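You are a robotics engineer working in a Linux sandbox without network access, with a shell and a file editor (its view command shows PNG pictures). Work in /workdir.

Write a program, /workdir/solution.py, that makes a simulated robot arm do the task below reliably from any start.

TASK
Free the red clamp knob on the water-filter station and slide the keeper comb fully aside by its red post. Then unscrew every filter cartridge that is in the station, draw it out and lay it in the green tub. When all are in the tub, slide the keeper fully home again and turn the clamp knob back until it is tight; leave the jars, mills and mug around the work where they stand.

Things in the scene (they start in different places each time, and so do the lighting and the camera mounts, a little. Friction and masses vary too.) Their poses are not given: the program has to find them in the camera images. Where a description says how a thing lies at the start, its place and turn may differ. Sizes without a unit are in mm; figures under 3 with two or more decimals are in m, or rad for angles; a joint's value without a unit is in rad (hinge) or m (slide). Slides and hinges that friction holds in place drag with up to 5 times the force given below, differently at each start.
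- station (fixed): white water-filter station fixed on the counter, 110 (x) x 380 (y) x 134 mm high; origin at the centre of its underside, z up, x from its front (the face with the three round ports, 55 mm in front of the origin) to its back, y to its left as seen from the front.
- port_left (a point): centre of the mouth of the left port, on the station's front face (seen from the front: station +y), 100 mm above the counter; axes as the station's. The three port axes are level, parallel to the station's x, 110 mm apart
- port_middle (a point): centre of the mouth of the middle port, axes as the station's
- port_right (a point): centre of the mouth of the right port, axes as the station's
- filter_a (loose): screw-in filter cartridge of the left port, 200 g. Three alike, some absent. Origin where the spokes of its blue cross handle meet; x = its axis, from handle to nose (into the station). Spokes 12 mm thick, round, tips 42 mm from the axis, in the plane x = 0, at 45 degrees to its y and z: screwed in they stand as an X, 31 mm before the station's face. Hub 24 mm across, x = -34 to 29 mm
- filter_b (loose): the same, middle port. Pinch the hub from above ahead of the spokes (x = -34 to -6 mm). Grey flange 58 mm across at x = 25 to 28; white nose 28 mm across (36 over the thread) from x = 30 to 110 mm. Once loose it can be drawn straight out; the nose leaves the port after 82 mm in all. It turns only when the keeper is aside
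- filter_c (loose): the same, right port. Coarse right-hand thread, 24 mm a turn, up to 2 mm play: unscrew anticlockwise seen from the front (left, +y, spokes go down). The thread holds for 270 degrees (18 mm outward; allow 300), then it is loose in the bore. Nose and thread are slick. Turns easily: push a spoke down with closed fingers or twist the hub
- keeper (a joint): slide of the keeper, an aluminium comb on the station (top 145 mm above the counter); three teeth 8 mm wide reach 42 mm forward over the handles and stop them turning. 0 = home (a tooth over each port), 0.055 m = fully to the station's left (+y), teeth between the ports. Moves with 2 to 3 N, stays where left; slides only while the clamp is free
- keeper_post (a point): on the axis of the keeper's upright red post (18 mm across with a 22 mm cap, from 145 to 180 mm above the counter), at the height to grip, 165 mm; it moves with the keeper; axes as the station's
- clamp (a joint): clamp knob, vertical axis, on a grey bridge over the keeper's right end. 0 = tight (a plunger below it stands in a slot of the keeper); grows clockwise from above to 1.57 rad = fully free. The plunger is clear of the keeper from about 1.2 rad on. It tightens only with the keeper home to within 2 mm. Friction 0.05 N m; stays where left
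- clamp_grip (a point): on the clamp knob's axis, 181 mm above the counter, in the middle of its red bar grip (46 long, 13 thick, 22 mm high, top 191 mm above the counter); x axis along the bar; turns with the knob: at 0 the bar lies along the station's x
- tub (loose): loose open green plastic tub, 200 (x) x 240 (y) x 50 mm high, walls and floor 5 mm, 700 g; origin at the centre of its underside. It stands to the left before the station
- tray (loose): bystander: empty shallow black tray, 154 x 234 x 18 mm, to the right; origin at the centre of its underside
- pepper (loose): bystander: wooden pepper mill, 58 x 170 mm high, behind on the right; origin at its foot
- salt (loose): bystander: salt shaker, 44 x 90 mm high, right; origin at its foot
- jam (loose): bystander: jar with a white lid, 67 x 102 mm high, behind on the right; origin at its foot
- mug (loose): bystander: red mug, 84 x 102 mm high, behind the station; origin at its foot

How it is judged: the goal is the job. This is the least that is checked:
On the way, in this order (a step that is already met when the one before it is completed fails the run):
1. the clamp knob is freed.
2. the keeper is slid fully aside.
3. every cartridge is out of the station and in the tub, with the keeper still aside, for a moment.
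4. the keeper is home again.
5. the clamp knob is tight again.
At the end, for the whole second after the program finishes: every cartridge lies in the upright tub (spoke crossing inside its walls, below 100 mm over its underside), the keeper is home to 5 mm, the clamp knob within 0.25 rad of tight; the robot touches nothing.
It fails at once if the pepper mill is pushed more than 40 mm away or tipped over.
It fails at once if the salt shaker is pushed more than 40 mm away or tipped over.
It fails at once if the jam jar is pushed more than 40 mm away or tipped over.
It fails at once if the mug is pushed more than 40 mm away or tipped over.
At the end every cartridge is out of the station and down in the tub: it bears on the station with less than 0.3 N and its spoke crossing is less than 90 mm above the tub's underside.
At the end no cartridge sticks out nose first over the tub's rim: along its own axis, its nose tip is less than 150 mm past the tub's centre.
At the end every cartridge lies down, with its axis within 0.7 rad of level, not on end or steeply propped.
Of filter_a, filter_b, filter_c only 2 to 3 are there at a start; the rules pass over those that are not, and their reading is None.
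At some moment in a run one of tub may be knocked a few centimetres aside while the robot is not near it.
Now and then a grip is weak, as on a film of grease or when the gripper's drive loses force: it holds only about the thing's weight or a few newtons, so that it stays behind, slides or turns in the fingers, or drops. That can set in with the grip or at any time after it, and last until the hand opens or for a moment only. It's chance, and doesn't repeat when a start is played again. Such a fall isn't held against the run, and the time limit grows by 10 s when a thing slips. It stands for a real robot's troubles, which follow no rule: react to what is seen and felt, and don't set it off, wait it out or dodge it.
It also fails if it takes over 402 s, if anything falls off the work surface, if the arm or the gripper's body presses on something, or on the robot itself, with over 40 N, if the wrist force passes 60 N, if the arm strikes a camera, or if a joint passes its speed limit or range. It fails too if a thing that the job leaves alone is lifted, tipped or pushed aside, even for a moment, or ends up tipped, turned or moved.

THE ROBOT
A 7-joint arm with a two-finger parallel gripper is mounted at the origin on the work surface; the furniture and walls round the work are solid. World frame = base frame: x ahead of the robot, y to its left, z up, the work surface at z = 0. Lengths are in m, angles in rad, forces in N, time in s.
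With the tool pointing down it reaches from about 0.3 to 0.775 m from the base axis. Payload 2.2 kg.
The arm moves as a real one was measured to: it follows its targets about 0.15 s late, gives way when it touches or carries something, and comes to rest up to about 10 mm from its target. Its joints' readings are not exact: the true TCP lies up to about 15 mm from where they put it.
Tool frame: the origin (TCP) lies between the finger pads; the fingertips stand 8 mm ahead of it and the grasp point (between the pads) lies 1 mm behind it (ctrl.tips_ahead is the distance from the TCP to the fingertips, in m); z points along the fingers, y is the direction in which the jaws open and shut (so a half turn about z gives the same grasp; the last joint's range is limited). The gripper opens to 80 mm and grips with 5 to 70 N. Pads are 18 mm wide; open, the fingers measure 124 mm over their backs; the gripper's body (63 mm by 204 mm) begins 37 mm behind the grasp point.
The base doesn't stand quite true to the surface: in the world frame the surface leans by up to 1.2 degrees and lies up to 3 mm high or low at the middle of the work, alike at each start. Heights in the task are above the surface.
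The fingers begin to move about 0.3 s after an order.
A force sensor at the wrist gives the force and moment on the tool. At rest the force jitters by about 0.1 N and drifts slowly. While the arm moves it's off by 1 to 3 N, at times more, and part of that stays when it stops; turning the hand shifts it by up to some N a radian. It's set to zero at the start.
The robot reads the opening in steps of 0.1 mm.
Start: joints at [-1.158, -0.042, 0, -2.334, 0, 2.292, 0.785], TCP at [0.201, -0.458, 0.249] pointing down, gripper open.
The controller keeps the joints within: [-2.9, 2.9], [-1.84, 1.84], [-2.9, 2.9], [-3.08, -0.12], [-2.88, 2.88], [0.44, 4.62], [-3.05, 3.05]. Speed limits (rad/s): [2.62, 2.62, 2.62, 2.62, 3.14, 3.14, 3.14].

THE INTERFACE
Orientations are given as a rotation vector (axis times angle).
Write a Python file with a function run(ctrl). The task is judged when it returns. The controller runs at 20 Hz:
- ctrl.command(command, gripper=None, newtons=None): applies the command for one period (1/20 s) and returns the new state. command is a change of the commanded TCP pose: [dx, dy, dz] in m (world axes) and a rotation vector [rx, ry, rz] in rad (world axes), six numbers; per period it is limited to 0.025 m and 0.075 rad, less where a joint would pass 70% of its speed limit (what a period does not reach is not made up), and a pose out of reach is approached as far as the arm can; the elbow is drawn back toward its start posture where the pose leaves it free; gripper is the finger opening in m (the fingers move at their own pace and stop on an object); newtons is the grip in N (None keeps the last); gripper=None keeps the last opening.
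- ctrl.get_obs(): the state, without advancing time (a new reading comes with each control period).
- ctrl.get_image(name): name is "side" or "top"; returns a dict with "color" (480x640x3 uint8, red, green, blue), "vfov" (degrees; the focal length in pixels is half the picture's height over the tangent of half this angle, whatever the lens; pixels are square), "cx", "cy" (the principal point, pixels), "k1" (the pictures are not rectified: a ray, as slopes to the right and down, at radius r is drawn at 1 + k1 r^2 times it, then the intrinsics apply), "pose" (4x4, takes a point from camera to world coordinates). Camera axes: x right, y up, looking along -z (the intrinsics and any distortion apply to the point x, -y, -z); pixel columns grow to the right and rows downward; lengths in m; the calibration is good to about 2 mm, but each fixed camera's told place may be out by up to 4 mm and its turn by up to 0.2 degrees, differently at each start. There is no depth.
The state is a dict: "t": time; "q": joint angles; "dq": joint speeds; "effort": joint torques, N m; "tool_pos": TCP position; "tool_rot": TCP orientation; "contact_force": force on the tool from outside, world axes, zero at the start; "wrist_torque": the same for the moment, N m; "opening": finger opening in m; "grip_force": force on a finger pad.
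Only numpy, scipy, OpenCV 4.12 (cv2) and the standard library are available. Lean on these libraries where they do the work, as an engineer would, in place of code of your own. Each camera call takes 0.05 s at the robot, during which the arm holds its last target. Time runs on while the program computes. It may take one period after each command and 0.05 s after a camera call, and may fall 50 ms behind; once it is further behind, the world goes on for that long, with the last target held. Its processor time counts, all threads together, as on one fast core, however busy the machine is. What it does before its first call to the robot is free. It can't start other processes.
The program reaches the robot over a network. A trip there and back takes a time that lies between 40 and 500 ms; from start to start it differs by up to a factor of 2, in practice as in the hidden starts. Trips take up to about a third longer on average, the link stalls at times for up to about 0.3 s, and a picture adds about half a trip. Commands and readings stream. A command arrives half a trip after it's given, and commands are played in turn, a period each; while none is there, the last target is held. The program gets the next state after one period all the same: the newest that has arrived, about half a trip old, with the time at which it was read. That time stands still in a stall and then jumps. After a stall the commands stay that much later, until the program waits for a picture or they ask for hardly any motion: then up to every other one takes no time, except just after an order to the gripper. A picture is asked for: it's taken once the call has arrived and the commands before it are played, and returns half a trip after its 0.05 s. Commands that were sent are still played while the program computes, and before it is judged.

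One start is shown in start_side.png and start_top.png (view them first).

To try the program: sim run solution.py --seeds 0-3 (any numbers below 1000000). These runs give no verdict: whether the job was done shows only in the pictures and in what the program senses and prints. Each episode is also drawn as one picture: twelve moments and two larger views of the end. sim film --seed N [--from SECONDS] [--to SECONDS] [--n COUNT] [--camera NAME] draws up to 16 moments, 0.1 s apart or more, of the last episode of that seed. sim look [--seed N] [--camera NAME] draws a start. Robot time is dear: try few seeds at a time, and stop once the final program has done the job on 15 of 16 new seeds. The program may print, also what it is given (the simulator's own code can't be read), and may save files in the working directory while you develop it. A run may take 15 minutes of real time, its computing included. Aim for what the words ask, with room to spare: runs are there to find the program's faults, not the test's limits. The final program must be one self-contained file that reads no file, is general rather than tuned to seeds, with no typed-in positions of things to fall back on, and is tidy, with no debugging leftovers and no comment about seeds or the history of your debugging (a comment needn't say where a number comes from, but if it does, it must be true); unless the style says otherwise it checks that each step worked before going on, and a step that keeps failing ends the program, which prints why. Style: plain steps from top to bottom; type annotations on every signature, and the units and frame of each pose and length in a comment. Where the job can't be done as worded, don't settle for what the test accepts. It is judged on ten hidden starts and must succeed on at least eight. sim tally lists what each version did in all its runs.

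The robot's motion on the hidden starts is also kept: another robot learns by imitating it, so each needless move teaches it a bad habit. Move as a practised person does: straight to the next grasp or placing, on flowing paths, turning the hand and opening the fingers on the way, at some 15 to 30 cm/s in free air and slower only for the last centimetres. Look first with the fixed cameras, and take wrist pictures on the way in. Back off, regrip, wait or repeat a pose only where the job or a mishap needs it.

View /workdir/start_side.png

View /workdir/start_top.png

```bash
cd /workdir; ls -la; sim --help; sim run --help; sim look --help; sim film --help; nproc; python3 -c "import cv2,scipy,sys;print(sys.version,cv2.__version__,scipy.__version__)"
```

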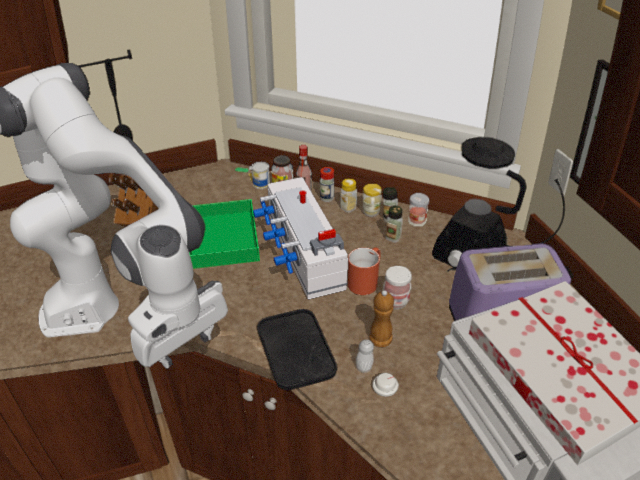

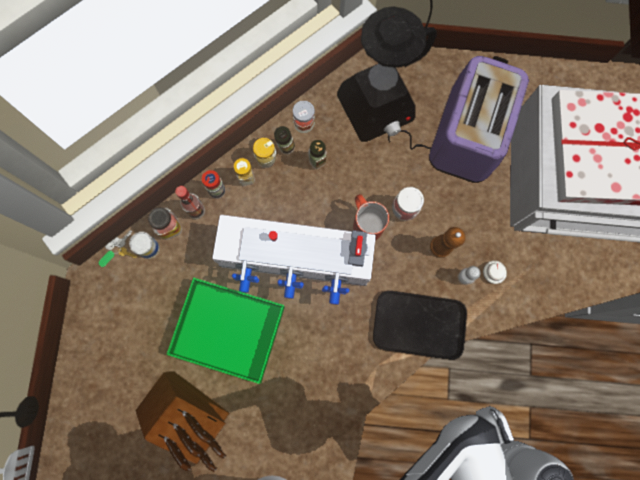

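```text
total 960
drwxr-xr-x  3 agent agent   4096 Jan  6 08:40 .
drwxr-xr-x 23 root  root    4096 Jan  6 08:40 ..
drwxr-xr-x  2 agent agent   4096 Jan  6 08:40 pics
-rw-r--r--  1 agent agent 529443 Jan  1  1970 start_side.png
-rw-r--r--  1 agent agent 435847 Jan  1  1970 start_top.png
usage: sim [-h] {run,look,film,tally} ...

positional arguments:
  {run,look,film,tally}

options:
  -h, --help            show this help message and exit
usage: sim run [-h] [--seeds SEEDS] [--film] program

positional arguments:
  program

options:
  -h, --help     show this help message and exit
  --seeds SEEDS
  --film
usage: sim look [-h] [--seed SEED] [--camera CAMERA]

options:
  -h, --help       show this help message and exit
  --seed SEED
  --camera CAMERA
usage: sim film [-h] [--seed SEED] [--from START] [--to STOP] [--n N]
                [--camera CAMERA]

options:
  -h, --help       show this help message and exit
  --seed SEED
  --from START
  --to STOP
  --n N
  --camera CAMERA
4
3.13.15 (main, Aug  5 2026, 12:25:43) [GCC 15.3.0] 4.12.0 1.16.1
```

```bash
cd /workdir; mkdir -p dev data; cat > dev/probe.py <<'E'
import numpy as np, pickle, time, os, glob
def run(ctrl):
    o=ctrl.get_obs(); print(o)
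    print([a for a in dir(ctrl) if not a.startswith('_')], ctrl.tips_ahead)
    d={n:ctrl.get_image(n) for n in ('side','top')}
    print(ctrl.get_obs()['t'])
    for n in d: print({k:v for k,v in d[n].items() if k!='color'})
    k=len(glob.glob('/workdir/data/start*.pkl'))
    pickle.dump(d,open(f'/workdir/data/start{k}_{int(time.time()*1000)%100000}.pkl','wb'))
E
sim run dev/probe.py --seeds 0-5; ls data pics; sim tally
```

```text
seed 0: ran (1.87 s)
  peaks (forces smoothed over 0.04 s; joint_speed as a share of its limit): {'wrist_N': 0.06, 'joint_speed': 0.0}
  printed:
    {'t': 0.0, 'q': array([-1.15810942e+00, -4.23197362e-02,  1.68156653e-04, -2.33625304e+00,
           -7.31462658e-08,  2.29234932e+00,  7.85417546e-01]), 'dq': array([-0.00132031, -0.0001179 , -0.00122599, -0.00063371,  0.00040697,
            0.00225165,  0.00010057]), 'effort': array([ -0.12243927, -26.82153304,  -0.14822233,  21.16281224,
             0.46991767,   2.39219902,   0.04888699]), 'tool_pos': array([ 0.20029694, -0.45726952,  0.24861321]), 'tool_rot': array([-2.62885702e+00,  1.71851789e+00,  2.08821742e-03]), 'contact_force': array([0., 0., 0.]), 'wrist_torque': array([-0.00266473, -0.00172365, -0.00400818]), 'grip_force': 0.0, 'opening': 0.08054599999999999}
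    ['MotionError', 'command', 'get_image', 'get_obs', 'tips_ahead'] 0.008
    0.4833
    {'vfov': 42.36671797756404, 'cx': 313.38428606200773, 'cy': 229.66549658593237, 'k1': -0.2140105586811605, 'pose': array([[ 0.92535853,  0.2509051 , -0.2841799 ,  0.15494934],
           [-0.3784549 ,  0.56794343, -0.73089818, -1.28937908],
           [-0.02198798,  0.78389214,  0.62050756,  1.16677526],
           [ 0.        ,  0.        ,  0.        ,  1.        ]])}
    {'vfov': 47.19759535357674, 'cx': 311.43282846626886, 'cy': 238.30805270601957, 'k1': -0.03107038968148241, 'pose': array([[-0.00308994,  0.97887598, -0.20443159,  0.37930904],
           [-0.99995617, -0.00483133, -0.00801967, -0.05120525],
           [-0.00883794,  0.20439785,  0.978848  ,  1.41386553],
           [ 0.        ,  0.        ,  0.        ,  1.        ]])}
seed 1: ran (2.13 s)
  peaks (forces smoothed over 0.04 s; joint_speed as a share of its limit): {'wrist_N': 0.06, 'joint_speed': 0.0}
  printed:
    {'t': 0.0, 'q': array([-1.15809822e+00, -4.23094661e-02,  1.52528388e-04, -2.33626419e+00,
            3.09251285e-06,  2.29237897e+00,  7.85395396e-01]), 'dq': array([-0.00112382,  0.00038111,  0.00133754,  0.00052869,  0.00057564,
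            0.00123174,  0.00048552]), 'effort': array([ -0.12109452, -26.81152682,  -0.14341197,  21.17472353,
             0.47883108,   2.39604211,   0.04873032]), 'tool_pos': array([ 0.20029563, -0.45727108,  0.24860588]), 'tool_rot': array([-2.62887209e+00,  1.71849839e+00,  2.07479017e-03]), 'contact_force': array([0., 0., 0.]), 'wrist_torque': array([ 0.00395531, -0.00904958,  0.00267741]), 'grip_force': 0.0, 'opening': 0.08054599999999999}
    ['MotionError', 'command', 'get_image', 'get_obs', 'tips_ahead'] 0.008
    0.7167
    {'vfov': 42.36671797756404, 'cx': 313.38428606200773, 'cy': 229.66549658593237, 'k1': -0.2140105586811605, 'pose': array([[ 0.93116093,  0.24202553, -0.27269572,  0.17249161],
           [-0.36440676,  0.59288607, -0.71811825, -1.28440963],
           [-0.01212546,  0.76805582,  0.64026809,  1.18977634],
           [ 0.        ,  0.        ,  0.        ,  1.        ]])}
    {'vfov': 47.19759535357674, 'cx': 311.43282846626886, 'cy': 238.30805270601957, 'k1': -0.03107038968148241, 'pose': array([[-0.01908197,  0.98344122, -0.18021997,  0.38155679],
           [-0.99980335, -0.01974239, -0.0018714 , -0.06262125],
           [-0.00539838,  0.18014881,  0.98362455,  1.4108538 ],
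           [ 0.        ,  0.        ,  0.        ,  1.        ]])}
seed 2: ran (1.82 s)
  peaks (forces smoothed over 0.04 s; joint_speed as a share of its limit): {'wrist_N': 0.06, 'joint_speed': 0.0}
  printed:
    {'t': 0.0, 'q': array([-1.15808313e+00, -4.23090826e-02,  1.59735865e-04, -2.33625409e+00,
           -9.09973846e-06,  2.29238796e+00,  7.85402865e-01]), 'dq': array([ 8.60949664e-04,  9.17210812e-04,  6.92033547e-04, -1.61328055e-03,
            4.09765674e-04,  5.46143425e-04,  7.01753542e-05]), 'effort': array([ -0.12261979, -26.8207114 ,  -0.15836706,  21.16270309,
             0.47265898,   2.39287813,   0.03806367]), 'tool_pos': array([ 0.20030706, -0.45727256,  0.24861083]), 'tool_rot': array([-2.62890697e+00,  1.71847826e+00,  2.05834158e-03]), 'contact_force': array([0., 0., 0.]), 'wrist_torque': array([ 0.00099613,  0.00519689, -0.00283042]), 'grip_force': 0.0, 'opening': 0.08054599999999999}
    ['MotionError', 'command', 'get_image', 'get_obs', 'tips_ahead'] 0.008
    0.4583
    {'vfov': 42.36671797756404, 'cx': 313.38428606200773, 'cy': 229.66549658593237, 'k1': -0.2140105586811605, 'pose': array([[ 0.93020973,  0.23936077, -0.27823782,  0.17701375],
           [-0.36654098,  0.56678163, -0.73783894, -1.29064133],
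           [-0.01890961,  0.78833052,  0.61496132,  1.18444393],
           [ 0.        ,  0.        ,  0.        ,  1.        ]])}
    {'vfov': 47.19759535357674, 'cx': 311.43282846626886, 'cy': 238.30805270601957, 'k1': -0.03107038968148241, 'pose': array([[-0.02859574,  0.9796871 , -0.19848294,  0.36609368],
           [-0.99942728, -0.031616  , -0.01206364, -0.06945568],
           [-0.01809383,  0.1980243 ,  0.9800301 ,  1.4374318 ],
           [ 0.        ,  0.        ,  0.        ,  1.        ]])}
seed 3: ran (1.97 s)
  peaks (forces smoothed over 0.04 s; joint_speed as a share of its limit): {'wrist_N': 0.06, 'joint_speed': 0.0}
  printed:
    {'t': 0.0, 'q': array([-1.15809400e+00, -4.23110989e-02,  1.48543019e-04, -2.33625536e+00,
            1.81750851e-05,  2.29237306e+00,  7.85406398e-01]), 'dq': array([ 0.00015958,  0.0011824 , -0.00037836, -0.00130043, -0.00024121,
           -0.00060573, -0.00010505]), 'effort': array([ -0.11246086, -26.81643839,  -0.15314292,  21.15356488,
             0.47239883,   2.398686  ,   0.05081866]), 'tool_pos': array([ 0.20029812, -0.45727267,  0.24860998]), 'tool_rot': array([-2.62884833e+00,  1.71852176e+00,  2.05892610e-03]), 'contact_force': array([0., 0., 0.]), 'wrist_torque': array([-0.00263243, -0.00365956, -0.0055961 ]), 'grip_force': 0.0, 'opening': 0.08054599999999999}
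    ['MotionError', 'command', 'get_image', 'get_obs', 'tips_ahead'] 0.008
    0.575
    {'vfov': 42.36671797756404, 'cx': 313.38428606200773, 'cy': 229.66549658593237, 'k1': -0.2140105586811605, 'pose': array([[ 0.93587904,  0.20564167, -0.28608028,  0.1546176 ],
           [-0.35181194,  0.58911406, -0.72744277, -1.29395444],
           [ 0.01894137,  0.7814449 ,  0.6236867 ,  1.18077316],
           [ 0.        ,  0.        ,  0.        ,  1.        ]])}
    {'vfov': 47.19759535357674, 'cx': 311.43282846626886, 'cy': 238.30805270601957, 'k1': -0.03107038968148241, 'pose': array([[-0.01237093,  0.98225174, -0.18715895,  0.38157351],
           [-0.99979071, -0.01520068, -0.01369183, -0.06995958],
           [-0.01629377,  0.1869504 ,  0.98223422,  1.43275473],
           [ 0.        ,  0.        ,  0.        ,  1.        ]])}
seed 4: ran (1.99 s)
  peaks (forces smoothed over 0.04 s; joint_speed as a share of its limit): {'wrist_N': 0.06, 'joint_speed': 0.0}
  printed:
    {'t': 0.0, 'q': array([-1.15809557e+00, -4.23089943e-02,  1.56571380e-04, -2.33624637e+00,
            5.43015472e-06,  2.29237230e+00,  7.85382080e-01]), 'dq': array([-3.65138356e-04, -1.58097627e-04, -7.30057721e-04, -3.16818337e-04,
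            2.74123620e-04, -5.73302195e-05, -1.08531934e-04]), 'effort': array([ -0.11902888, -26.82880948,  -0.15679952,  21.16453812,
             0.46784688,   2.40605112,   0.03563967]), 'tool_pos': array([ 0.20030119, -0.45727491,  0.24861273]), 'tool_rot': array([-2.62889173e+00,  1.71847661e+00,  2.05938861e-03]), 'contact_force': array([0., 0., 0.]), 'wrist_torque': array([ 0.01039429, -0.00746562,  0.01116228]), 'grip_force': 0.0, 'opening': 0.08054599999999999}
    ['MotionError', 'command', 'get_image', 'get_obs', 'tips_ahead'] 0.008
    0.5917
    {'vfov': 42.36671797756404, 'cx': 313.38428606200773, 'cy': 229.66549658593237, 'k1': -0.2140105586811605, 'pose': array([[ 0.93242841,  0.21693484, -0.28899228,  0.16160151],
           [-0.36111454,  0.58855665, -0.72332383, -1.28245583],
           [ 0.01317419,  0.778807  ,  0.62712527,  1.19030967],
           [ 0.        ,  0.        ,  0.        ,  1.        ]])}
    {'vfov': 47.19759535357674, 'cx': 311.43282846626886, 'cy': 238.30805270601957, 'k1': -0.03107038968148241, 'pose': array([[-7.18349064e-02,  9.75907450e-01, -2.06020374e-01,
             3.83334987e-01],
           [-9.97293579e-01, -7.35203327e-02, -5.26887295e-04,
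            -6.40987634e-02],
           [-1.56608797e-02,  2.05424947e-01,  9.78547560e-01,
             1.40830953e+00],
           [ 0.00000000e+00,  0.00000000e+00,  0.00000000e+00,
             1.00000000e+00]])}
seed 5: ran (1.94 s)
  peaks (forces smoothed over 0.04 s; joint_speed as a share of its limit): {'wrist_N': 0.06, 'joint_speed': 0.0}
  printed:
    {'t': 0.0, 'q': array([-1.15809316e+00, -4.23208769e-02,  1.53657484e-04, -2.33627245e+00,
            7.55898125e-06,  2.29235822e+00,  7.85378686e-01]), 'dq': array([-0.00063569, -0.00075248,  0.0002954 , -0.00065466,  0.00035106,
           -0.00148284, -0.00088757]), 'effort': array([ -0.11485531, -26.83123982,  -0.14762866,  21.14895907,
             0.46604123,   2.3903931 ,   0.05297038]), 'tool_pos': array([ 0.20029616, -0.45726347,  0.24860621]), 'tool_rot': array([-2.62887884e+00,  1.71846538e+00,  2.09506173e-03]), 'contact_force': array([0., 0., 0.]), 'wrist_torque': array([-0.00087844,  0.0023513 ,  0.00376916]), 'grip_force': 0.0, 'opening': 0.08054599999999999}
    ['MotionError', 'command', 'get_image', 'get_obs', 'tips_ahead'] 0.008
    0.5583
    {'vfov': 42.36671797756404, 'cx': 313.38428606200773, 'cy': 229.66549658593237, 'k1': -0.2140105586811605, 'pose': array([[ 0.93680763,  0.23114062, -0.26261277,  0.18453728],
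           [-0.34925075,  0.57416237, -0.74051434, -1.29425458],
           [-0.02038058,  0.7854372 ,  0.61860572,  1.17443922],
           [ 0.        ,  0.        ,  0.        ,  1.        ]])}
    {'vfov': 47.19759535357674, 'cx': 311.43282846626886, 'cy': 238.30805270601957, 'k1': -0.03107038968148241, 'pose': array([[-0.03555812,  0.97686838, -0.21086437,  0.35714597],
           [-0.99927618, -0.03760847, -0.00572002, -0.06384648],
           [-0.01351799,  0.21050834,  0.97749859,  1.43775207],
           [ 0.        ,  0.        ,  0.        ,  1.        ]])}
6 run
data:
start0_15348.pkl
start1_15416.pkl
start2_15636.pkl
start3_15686.pkl
start4_22015.pkl
start5_22234.pkl

pics:
version 1, dev/probe.py: 6 runs, on seeds 0-5; peak wrist force 0 N, highest fall 0 mm, largest shift of a thing to be left alone 0 mm
The program as it stands hasn't run.
```

```bash
cd /workdir; cat > dev/mont.py <<'E'
import pickle,glob,cv2,numpy as np
fs=sorted(glob.glob('data/start*.pkl'))
for n in ('top','side'):
    ims=[pickle.load(open(f,'rb'))[n]['color'][:,:,::-1] for f in fs[:6]]
    cv2.imwrite(f'dev/m_{n}.png',np.vstack([np.hstack(ims[:3]),np.hstack(ims[3:6])]))
d=pickle.load(open(fs[0],'rb'))
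cv2.imwrite('dev/z_top.png',cv2.resize(d['top']['color'][170:400,150:430,::-1],None,fx=5,fy=5,interpolation=cv2.INTER_CUBIC))
cv2.imwrite('dev/z_side.png',cv2.resize(d['side']['color'][150:330,170:410,::-1],None,fx=6,fy=6,interpolation=cv2.INTER_CUBIC))
E
python3 dev/mont.py; ls -la pics
```

View /workdir/dev/m_top.png

View /workdir/dev/m_side.png

View /workdir/dev/z_top.png

View /workdir/dev/z_side.png

```text
total 8
drwxr-xr-x 2 agent agent 4096 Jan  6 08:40 .
drwxr-xr-x 5 agent agent 4096 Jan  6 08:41 ..
```

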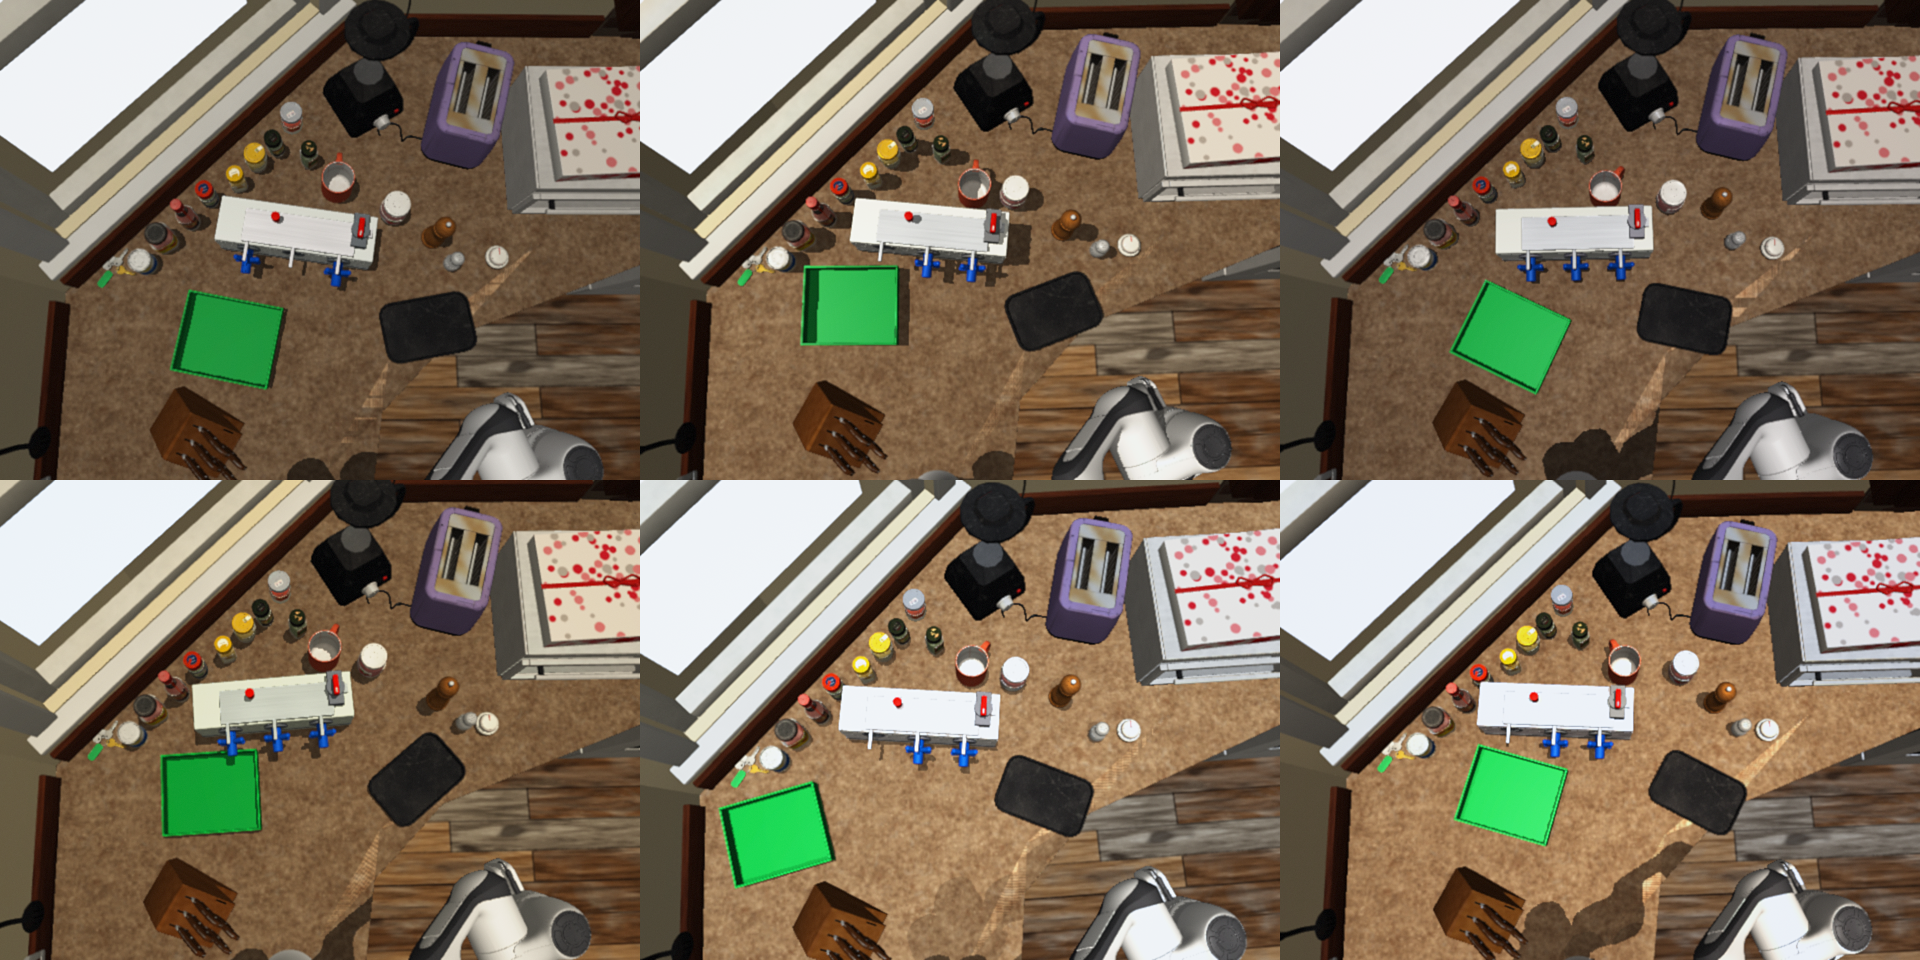

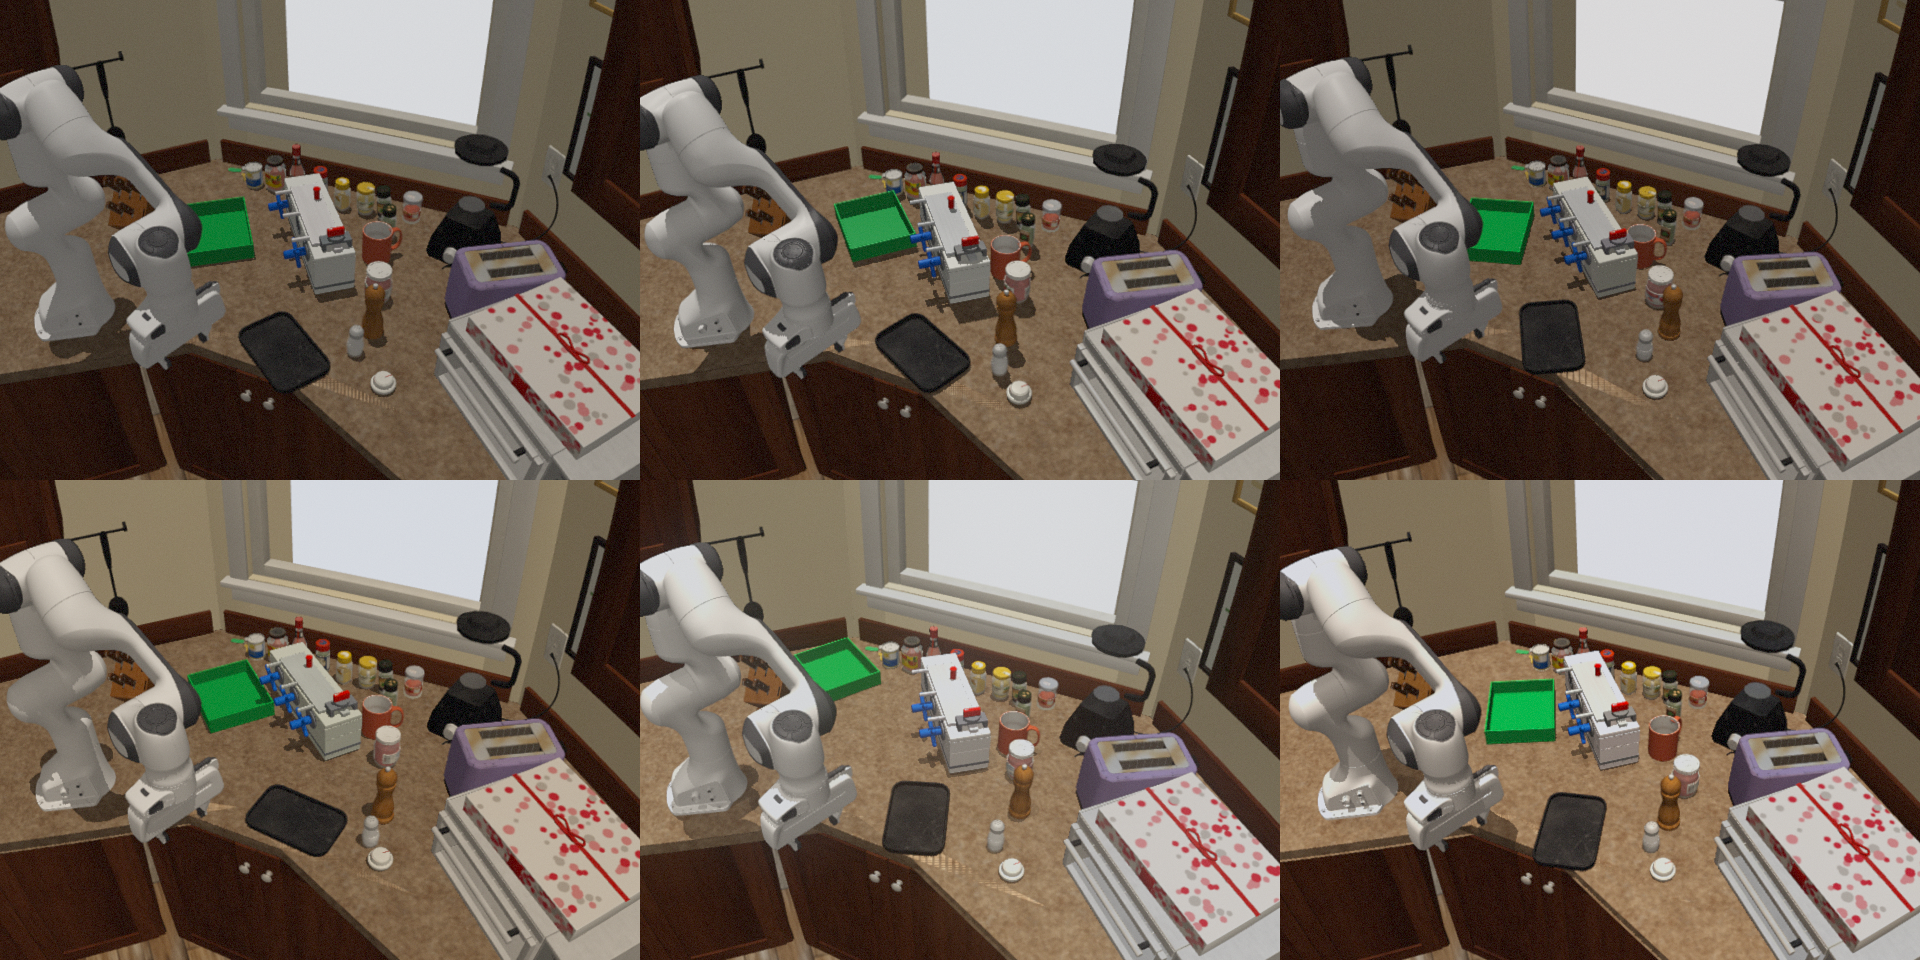

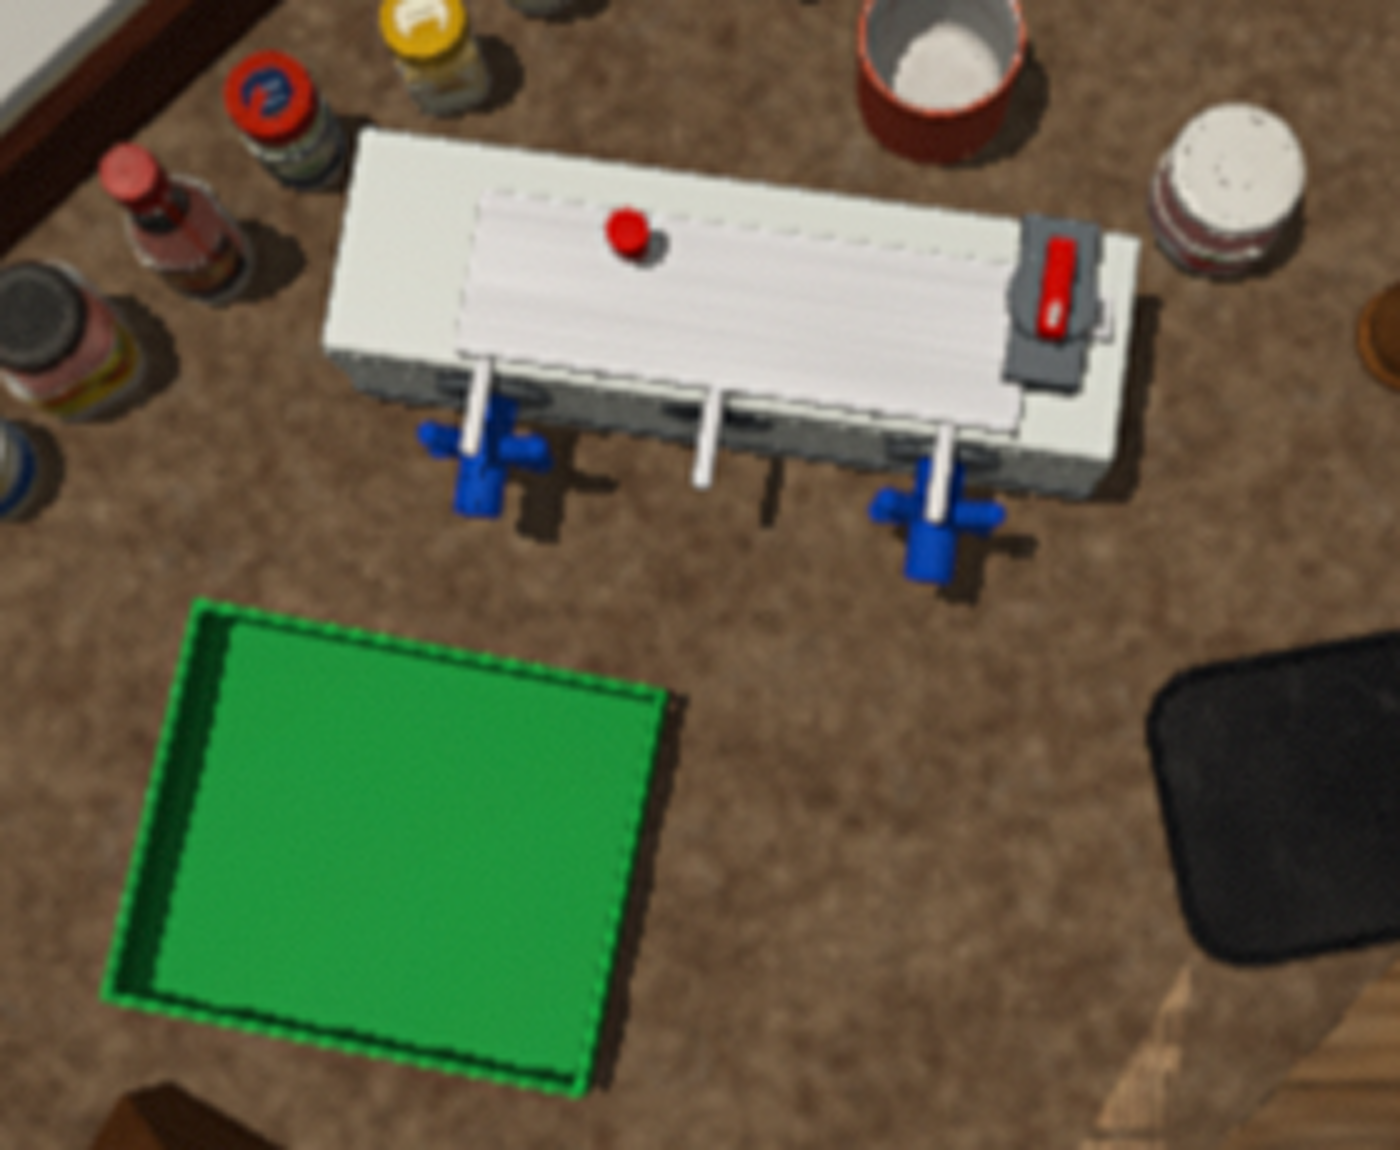

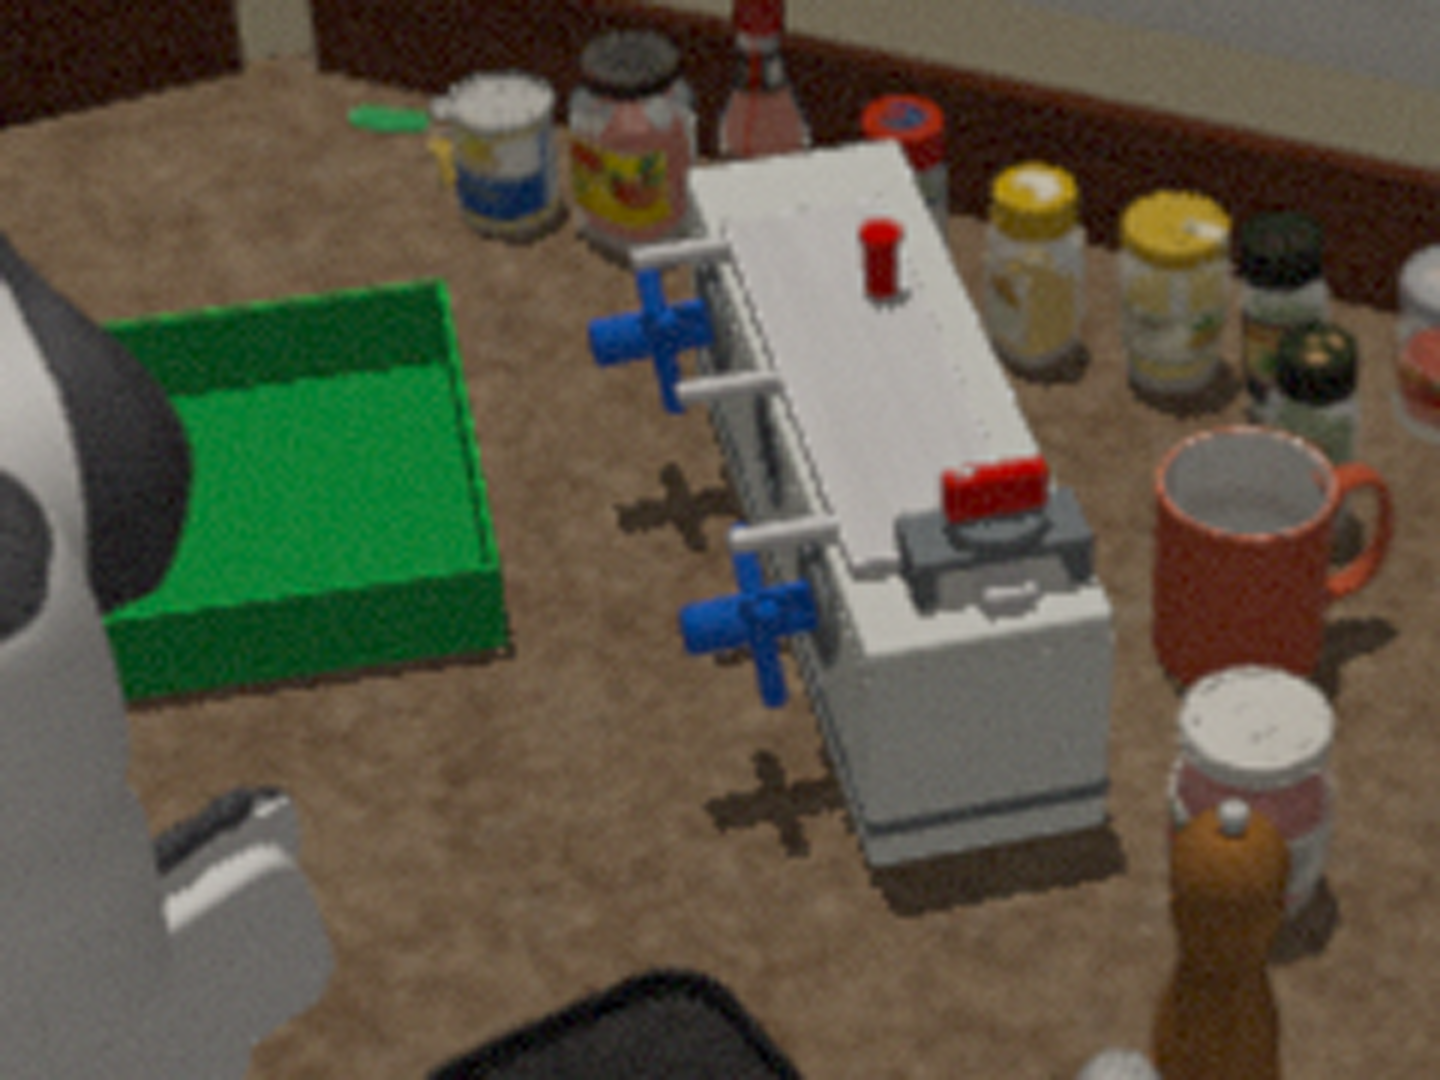

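```bash
cd /workdir; cat > dev/geo.py <<'E'
import pickle,glob,cv2,numpy as np
from scipy.optimize import least_squares
def proj(im,P):
    T=im['pose'];c=(np.atleast_2d(P)-T[:3,3])@T[:3,:3]
    s=np.stack([c[:,0],-c[:,1]],1)/-c[:,2:3]
    s=s*(1+im['k1']*(s**2).sum(1,keepdims=True))
    return s*240/np.tan(np.radians(im['vfov'])/2)+[im['cx'],im['cy']]
def back(im,uv,z):
    f=240/np.tan(np.radians(im['vfov'])/2);d=(np.atleast_2d(uv)-[im['cx'],im['cy']])/f;s=d.copy()
    for _ in range(8): s=d/(1+im['k1']*(s**2).sum(1,keepdims=True))
    T=im['pose'];r=np.c_[s[:,0],-s[:,1],-np.ones(len(s))]@T[:3,:3].T
    return T[:3,3]+r*((z-T[2,3])/r[:,2])[:,None]
if __name__=='__main__':
  np.set_printoptions(precision=4,suppress=True)
  for f in sorted(glob.glob('data/start*.pkl')):
    d=pickle.load(open(f,'rb'));print(f)
    for n in d:
      im=d[n];c=cv2.GaussianBlur(im['color'],(0,0),0.6).astype(float);r,g,b=c.transpose(2,0,1)
      for nm,m,z in(('red',(r>70)&(r>4*np.maximum(g,b)),.178),('blue',(b>50)&(b>2.5*r)&(b>1.5*g),.102)):
        k,l,st,ce=cv2.connectedComponentsWithStats(m.astype(np.uint8))
        for i in range(1,k):
          if st[i,4]>12: print(' ',n,nm,st[i,4],ce[i].round(1),back(im,ce[i],z)[0],np.median(im['color'][l==i],0))
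  im=d['top']
  print(back(im,[[215,383],[185,390],[152,430],[243,425]],0.0),back(d['side'],[[140,180],[125,210]],0.1))
E
python3 dev/geo.py
```

```bash
cd /workdir; cat > dev/dyn.py <<'E'
import numpy as np, pickle
from scipy.spatial.transform import Rotation as R
def run(ctrl):
    o=ctrl.get_obs(); p=o['tool_pos'].copy(); r=R.from_rotvec(o['tool_rot']); log=[]
    def step(p2,r2,g=None):
        nonlocal p,r
        o=ctrl.command(np.r_[p2-p,(r2*r.inv()).as_rotvec()],g); p,r=p2,r2
        log.append((p.copy(),r.as_rotvec(),g,o))
    def go(p2,r2,T,g=None,w=0):
        p0,r0=p.copy(),r; dr=(r2*r0.inv()).as_rotvec(); n=int(T*20)
        for i in range(1,n+1):
            s=i/n; s=s*s*(3-2*s); step(p0+s*(np.array(p2)-p0),R.from_rotvec(s*dr)*r0,g)
        for i in range(int(w*20)): step(p,r,g)
    D=R.from_rotvec([np.pi,0,0])
    c=np.array([.40,-.08,.16])
    go(c,D,2.6,None,1)
    for d in ([.03,0,0],[0,.03,0],[0,0,.03]):
        go(c+d,D,.6,0.0,.9); go(c,D,.6,0.0,.9)
    for T in (2.4,1.5):
      for i in range(int(T*20*2)):
        a=2*np.pi*(i+1)/(T*20); step(c+[0,.028*np.sin(a),.02*(1-np.cos(a))],D)
    go(c,D,.1,0.04,1.2)
    go(c,R.from_rotvec([0,0,-1.57])*D,1.7,None,.8)
    go(c+[0,.1,0],R.from_rotvec([0,-.2,0])*D,1.7,0.0,.8)
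    go([.40,.0,.04],D,1,0.0,.5)
    for i in range(150):
        step(p-[0,0,.0008],D)
        if log[-1][3]['contact_force'][2]>8: break
    go(p,D,.1,None,1); go(p+[0,0,.04],D,1.5,None,.5)
    pickle.dump(log,open('/workdir/data/dyn.pkl','wb'))
E
sim run dev/dyn.py --seeds 4; python3 -c "import matplotlib; print(matplotlib.__version__)"; ls pics
```

```text
data/start0_15348.pkl
  side red 22 [323.9 174.2] [0.734  0.1034 0.178 ] [82.  17.5 10.5]
  side red 38 [316.1 192.2] [0.6784 0.0282 0.178 ] [96.5  5.   0.5]
  side red 103 [335.7 231.3] [ 0.6575 -0.1539  0.178 ] [98. 10.  6.]
  side red 366 [578.3 358.1] [ 0.9531 -0.753   0.178 ] [138.  22.  18.]
  side red 153 [519.5 384.5] [ 0.7962 -0.7527  0.178 ] [87.  9.  7.]
  side blue 33 [255.6 182.8] [0.5675 0.2527 0.102 ] [17. 37. 69.]
  side blue 172 [278.5 204.9] [0.5935 0.1142 0.102 ] [15.  47.  94.5]
  side blue 216 [295.1 253. ] [ 0.5605 -0.1076  0.102 ] [14. 48. 98.]
  top red 54 [616.3  88. ] [ 1.0109 -0.7912  0.178 ] [163.   21.5  30. ]
  top red 14 [624.   84.9] [ 1.0193 -0.8114  0.178 ] [163.   20.5  27.5]
  top red 37 [589.  103.8] [ 0.9689 -0.7182  0.178 ] [164.  21.  30.]
  top red 13 [603.6 105.6] [ 0.9641 -0.7538  0.178 ] [163.  20.  28.]
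  top red 288 [604.  118.4] [ 0.9307 -0.7508  0.178 ] [144.  15.  12.]
  top red 17 [569. 136.] [ 0.8853 -0.6602  0.178 ] [164.  21.  30.]
  top red 13 [563.6 152.6] [ 0.8431 -0.6429  0.178 ] [165.  20.  30.]
  top red 128 [204. 190.] [0.7547 0.211  0.178 ] [157.  31.  10.]
  top red 47 [275.2 216.2] [0.6902 0.0427 0.178 ] [198.  11.   6.]
  top red 83 [361.1 226.3] [ 0.6651 -0.1557  0.178 ] [188.  12.   5.]
  top blue 217 [249.  261.7] [0.5961 0.111  0.102 ] [  8.  48. 119.]
  top blue 37 [237.4 257.4] [0.607  0.1392 0.102 ] [  7.  44. 115.]
  top blue 260 [336.5 274.3] [ 0.5645 -0.1005  0.102 ] [  9.  51. 130.]
data/start1_15416.pkl
  side red 16 [295.1 159.2] [0.7105 0.27   0.178 ] [85. 17. 10.]
  side red 43 [320.1 182.6] [0.7327 0.1178 0.178 ] [95. 18. 11.]
  side red 39 [310.6 201.6] [0.6722 0.0392 0.178 ] [101.  13.   9.]
  side red 92 [330.4 241.2] [ 0.6551 -0.1451  0.178 ] [101.   12.    7.5]
  side red 384 [572.3 370.2] [ 0.96   -0.7457  0.178 ] [151.   24.   19.5]
  side red 141 [513.6 396.9] [ 0.8028 -0.7482  0.178 ] [85.  8.  6.]
  side blue 20 [257.2 189.8] [0.5794 0.2645 0.102 ] [17. 40. 77.]
  side blue 196 [281.  237.2] [0.5704 0.0115 0.102 ] [ 20.5  55.  111. ]
  side blue 224 [290.1 262.8] [ 0.557  -0.1013  0.102 ] [ 21.  55. 113.]
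  top red 51 [601.3  75.2] [ 1.0126 -0.7883  0.178 ] [198.  26.  35.]
  top red 33 [574.8  91.4] [ 0.9708 -0.716   0.178 ] [198.  26.  35.]
  top red 13 [548.4  91.4] [ 0.9728 -0.6504  0.178 ] [198.  24.  34.]
  top red 356 [601.1 105.2] [ 0.9323 -0.7765  0.178 ] [171.  18.  14.]
  top red 14 [385.9 103.1] [ 0.9545 -0.247   0.178 ] [112.  15.  13.]
  top red 24 [629.5 115.9] [ 0.9022 -0.8427  0.178 ] [198.   25.5  35. ]
  top red 17 [555.6 123.8] [ 0.887  -0.6578  0.178 ] [199.  25.  35.]
  top red 112 [199.2 187.4] [0.7542 0.2115 0.178 ] [191.  37.   9.]
  top red 44 [268.3 215.9] [0.6785 0.0463 0.178 ] [217.   16.    8.5]
  top red 59 [353.3 219.7] [ 0.6627 -0.1537  0.178 ] [214.  15.   6.]
  top blue 229 [287.1 265.7] [0.5699 0.0088 0.102 ] [ 14.  59. 157.]
  top blue 240 [331.  269.8] [ 0.5564 -0.0988  0.102 ] [ 15.   59.  155.5]
data/start2_15636.pkl
  side red 46 [322.1 176.9] [0.7252 0.0981 0.178 ] [77.5 15.   8.5]
  side red 38 [309.9 195.6] [0.6592 0.0215 0.178 ] [87.5  3.5  0. ]
  side red 104 [337.6 233.9] [ 0.6674 -0.1614  0.178 ] [89.5  8.   3.5]
  side red 372 [569.4 371.5] [ 0.9587 -0.7562  0.178 ] [141.  22.  18.]
  side red 144 [509.9 394.8] [ 0.8015 -0.756   0.178 ] [84.  8.  8.]
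  side blue 35 [257.7 181.8] [0.5701 0.2433 0.102 ] [16. 33. 61.]
  side blue 177 [270.5 210.3] [0.5635 0.0895 0.102 ] [ 16.  48. 100.]
  side blue 200 [282.5 232.9] [ 0.5634 -0.021   0.102 ] [15.  48.  97.5]
  side blue 231 [295.7 257.5] [ 0.5637 -0.1308  0.102 ] [ 17.  51. 102.]
  top red 50 [608.8  78.7] [ 1.0105 -0.7918  0.178 ] [168.  22.  32.]
  top red 14 [616.5  75.5] [ 1.0188 -0.8121  0.178 ] [168.   19.5  30. ]
  top red 37 [581.9  94.7] [ 0.9687 -0.7198  0.178 ] [169.  22.  32.]
  top red 13 [596.4  96.4] [ 0.9639 -0.7552  0.178 ] [169.  21.  31.]
  top red 328 [602.  109.2] [ 0.9301 -0.7652  0.178 ] [155.  15.  13.]
  top red 22 [636.6 120.3] [ 0.9004 -0.8468  0.178 ] [168.  22.  32.]
  top red 16 [561.8 127.4] [ 0.8843 -0.6613  0.178 ] [170.  21.  31.]
  top red 120 [201.8 186.1] [0.7511 0.2069 0.178 ] [163.  31.  11.]
  top red 60 [356.8 215.5] [ 0.6734 -0.1592  0.178 ] [199.   13.    7.5]
  top red 47 [271.7 221.4] [0.6625 0.0402 0.178 ] [203.  19.  13.]
  top blue 250 [251.4 269.4] [0.5601 0.0963 0.102 ] [ 11.   50.  127.5]
  top blue 237 [295.9 269.2] [ 0.559  -0.0125  0.102 ] [  9.  49. 129.]
  top blue 244 [340.  267.9] [ 0.5606 -0.1202  0.102 ] [ 10.  48. 126.]
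data/start3_15686.pkl
  side red 20 [298.6 144.6] [0.71   0.2477 0.178 ] [97.5 21.5 14.5]
  side red 53 [321.8 167.6] [0.7289 0.1036 0.178 ] [110.  19.  10.]
  side red 43 [308.6 180.7] [0.6695 0.0567 0.178 ] [131.  11.   0.]
  side red 97 [341.4 215.8] [ 0.6922 -0.1247  0.178 ] [138.   9.   0.]
  side red 407 [572.9 358.8] [ 0.9564 -0.7546  0.178 ] [154.  25.  17.]
  side red 141 [514.7 385.3] [ 0.8003 -0.758   0.178 ] [89.  9.  7.]
  side blue 30 [257.8 174.5] [0.5739 0.2485 0.102 ] [18.  48.5 86. ]
  side blue 195 [270.1 198.3] [0.5707 0.1173 0.102 ] [ 22.  75. 141.]
  side blue 218 [285.  219.5] [0.5782 0.007  0.102 ] [ 22.  75. 142.]
  side blue 239 [300.9 242.5] [ 0.5853 -0.1018  0.102 ] [ 22.  77. 143.]
  top red 16 [575.   57.5] [ 1.0446 -0.7142  0.178 ] [195.5  24.   32.5]
  top red 78 [606.2  71.7] [ 1.0061 -0.787   0.178 ] [195.  25.  33.]
  top red 37 [577.2  88.5] [ 0.963  -0.7101  0.178 ] [196.  25.  33.]
  top red 13 [591.8  90.2] [ 0.958  -0.7454  0.178 ] [196.  23.  31.]
  top red 14 [384.5  97.5] [ 0.9472 -0.2421  0.178 ] [108.  17.  14.]
  top red 371 [602.1 103.3] [ 0.924  -0.7666  0.178 ] [170.  17.  13.]
  top red 27 [632.4 114.5] [ 0.8943 -0.8372  0.178 ] [196.  25.  33.]
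  top red 19 [557.2 121.4] [ 0.8794 -0.6523  0.178 ] [197.  24.  32.]
  top red 135 [192.8 181.1] [0.7487 0.2139 0.178 ] [181.  34.   9.]
  top red 80 [335.1 203.4] [ 0.6882 -0.1164  0.178 ] [224.  13.   2.]
  top red 52 [249.1 213.1] [0.6694 0.0821 0.178 ] [230.5  11.5   0. ]
  top blue 256 [321.9 255.3] [ 0.5792 -0.0846  0.102 ] [ 12.  61. 143.]
  top blue 262 [277.  259.6] [0.571  0.0237 0.102 ] [ 13.  63. 150.]
  top blue 272 [231.7 263.3] [0.5642 0.1328 0.102 ] [ 12.5  65.  158. ]
data/start4_22015.pkl
  side blue 115 [281.5 225.1] [0.5859 0.0234 0.102 ] [ 53. 101. 170.]
  side blue 133 [289.5 250.3] [ 0.571  -0.0875  0.102 ] [ 52.  99. 171.]
  side blue 18 [293.3 260.8] [ 0.5662 -0.1309  0.102 ] [ 47.   79.  134.5]
  top red 25 [595.3  76.8] [ 0.9928 -0.7851  0.178 ] [202.  28.  46.]
  top red 27 [569.5  91.6] [ 0.9585 -0.7147  0.178 ] [202.  28.  45.]
  top red 365 [597.  104.5] [ 0.9201 -0.7756  0.178 ] [177.  19.  19.]
  top red 13 [378.5 110.4] [ 0.944  -0.2469  0.178 ] [124.  17.  18.]
  top red 15 [626.1 114.5] [ 0.8895 -0.8416  0.178 ] [202.  28.  45.]
  top red 28 [621.2 159.4] [ 0.7776 -0.8075  0.178 ] [78.  2.  1.]
  top red 118 [192.  203.1] [0.7469 0.2083 0.178 ] [238.  49.  12.]
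  top red 51 [343.3 222.2] [ 0.6745 -0.1394  0.178 ] [245.  25.  15.]
  top red 46 [257.2 221.8] [0.6906 0.0586 0.178 ] [244.  31.  21.]
  top blue 255 [278.6 272. ] [0.5819 0.0212 0.102 ] [ 13.  83. 194.]
  top blue 260 [323.4 274.3] [ 0.5683 -0.0856  0.102 ] [ 15.  80. 192.]
data/start5_22234.pkl
  side red 27 [302.8 155. ] [0.7073 0.2598 0.178 ] [100.  19.  11.]
  side red 37 [328.7 178.2] [0.7334 0.1085 0.178 ] [106.  19.  10.]
  side red 38 [317.2 189. ] [0.6826 0.0693 0.178 ] [117.5   0.5   0. ]
  side red 94 [339.6 226.4] [ 0.676  -0.1141  0.178 ] [123.5   6.    0. ]
  side red 233 [560.6 349.7] [ 0.9543 -0.6894  0.178 ] [168.  30.  24.]
  side red 128 [611.  406.1] [ 0.9611 -0.8592  0.178 ] [170.  30.  27.]
  side red 147 [517.9 395.1] [ 0.7993 -0.7517  0.178 ] [93. 10.  7.]
  side blue 30 [262.8 185.1] [0.5724 0.2574 0.102 ] [18.5 44.5 78.5]
  side blue 193 [289.3 224.9] [0.5843 0.0356 0.102 ] [ 25.  82. 158.]
  side blue 219 [299.3 249. ] [ 0.575  -0.0753  0.102 ] [ 26.  85. 161.]
  top red 21 [596.2  83.3] [ 0.9988 -0.7844  0.178 ] [195.  28.  46.]
  top red 23 [570.6  97. ] [ 0.9639 -0.7143  0.178 ] [195.  27.  45.]
  top red 328 [597.2 110.3] [ 0.926  -0.7756  0.178 ] [171.  19.  18.]
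  top red 14 [621.4 163.9] [ 0.7845 -0.8137  0.178 ] [75.5  4.   1. ]
  top red 118 [198.9 193.6] [0.749  0.2093 0.178 ] [236.  46.   9.]
  top red 45 [337.5 215.1] [ 0.6826 -0.12    0.178 ] [243.  23.  11.]
  top red 44 [253.6 216.4] [0.6872 0.0787 0.178 ] [241.   28.5  17. ]
  top blue 244 [275.4 265. ] [0.5815 0.035  0.102 ] [ 15.  75. 190.]
  top blue 239 [319.3 266.6] [ 0.5733 -0.0729  0.102 ] [ 14.  72. 186.]
[[0.3    0.2034 0.    ]
 [0.2851 0.2801 0.    ]
 [0.1899 0.3628 0.    ]
 [0.1952 0.1331 0.    ]] [[0.2123 0.4432 0.1   ]
 [0.1462 0.2944 0.1   ]]
```

```text
seed 4: ran (35.03 s)
  peaks (forces smoothed over 0.04 s; joint_speed as a share of its limit): {'wrist_N': 12.69, 'joint_speed': 0.43}
seed 4 drawn, picture: /workdir/pics/film_7_4.png
1 run
film_7_4.png
Traceback (most recent call last):
  File "<string>", line 1, in <module>
    import matplotlib; print(matplotlib.__version__)
    ^^^^^^^^^^^^^^^^^
ModuleNotFoundError: No module named 'matplotlib'
```

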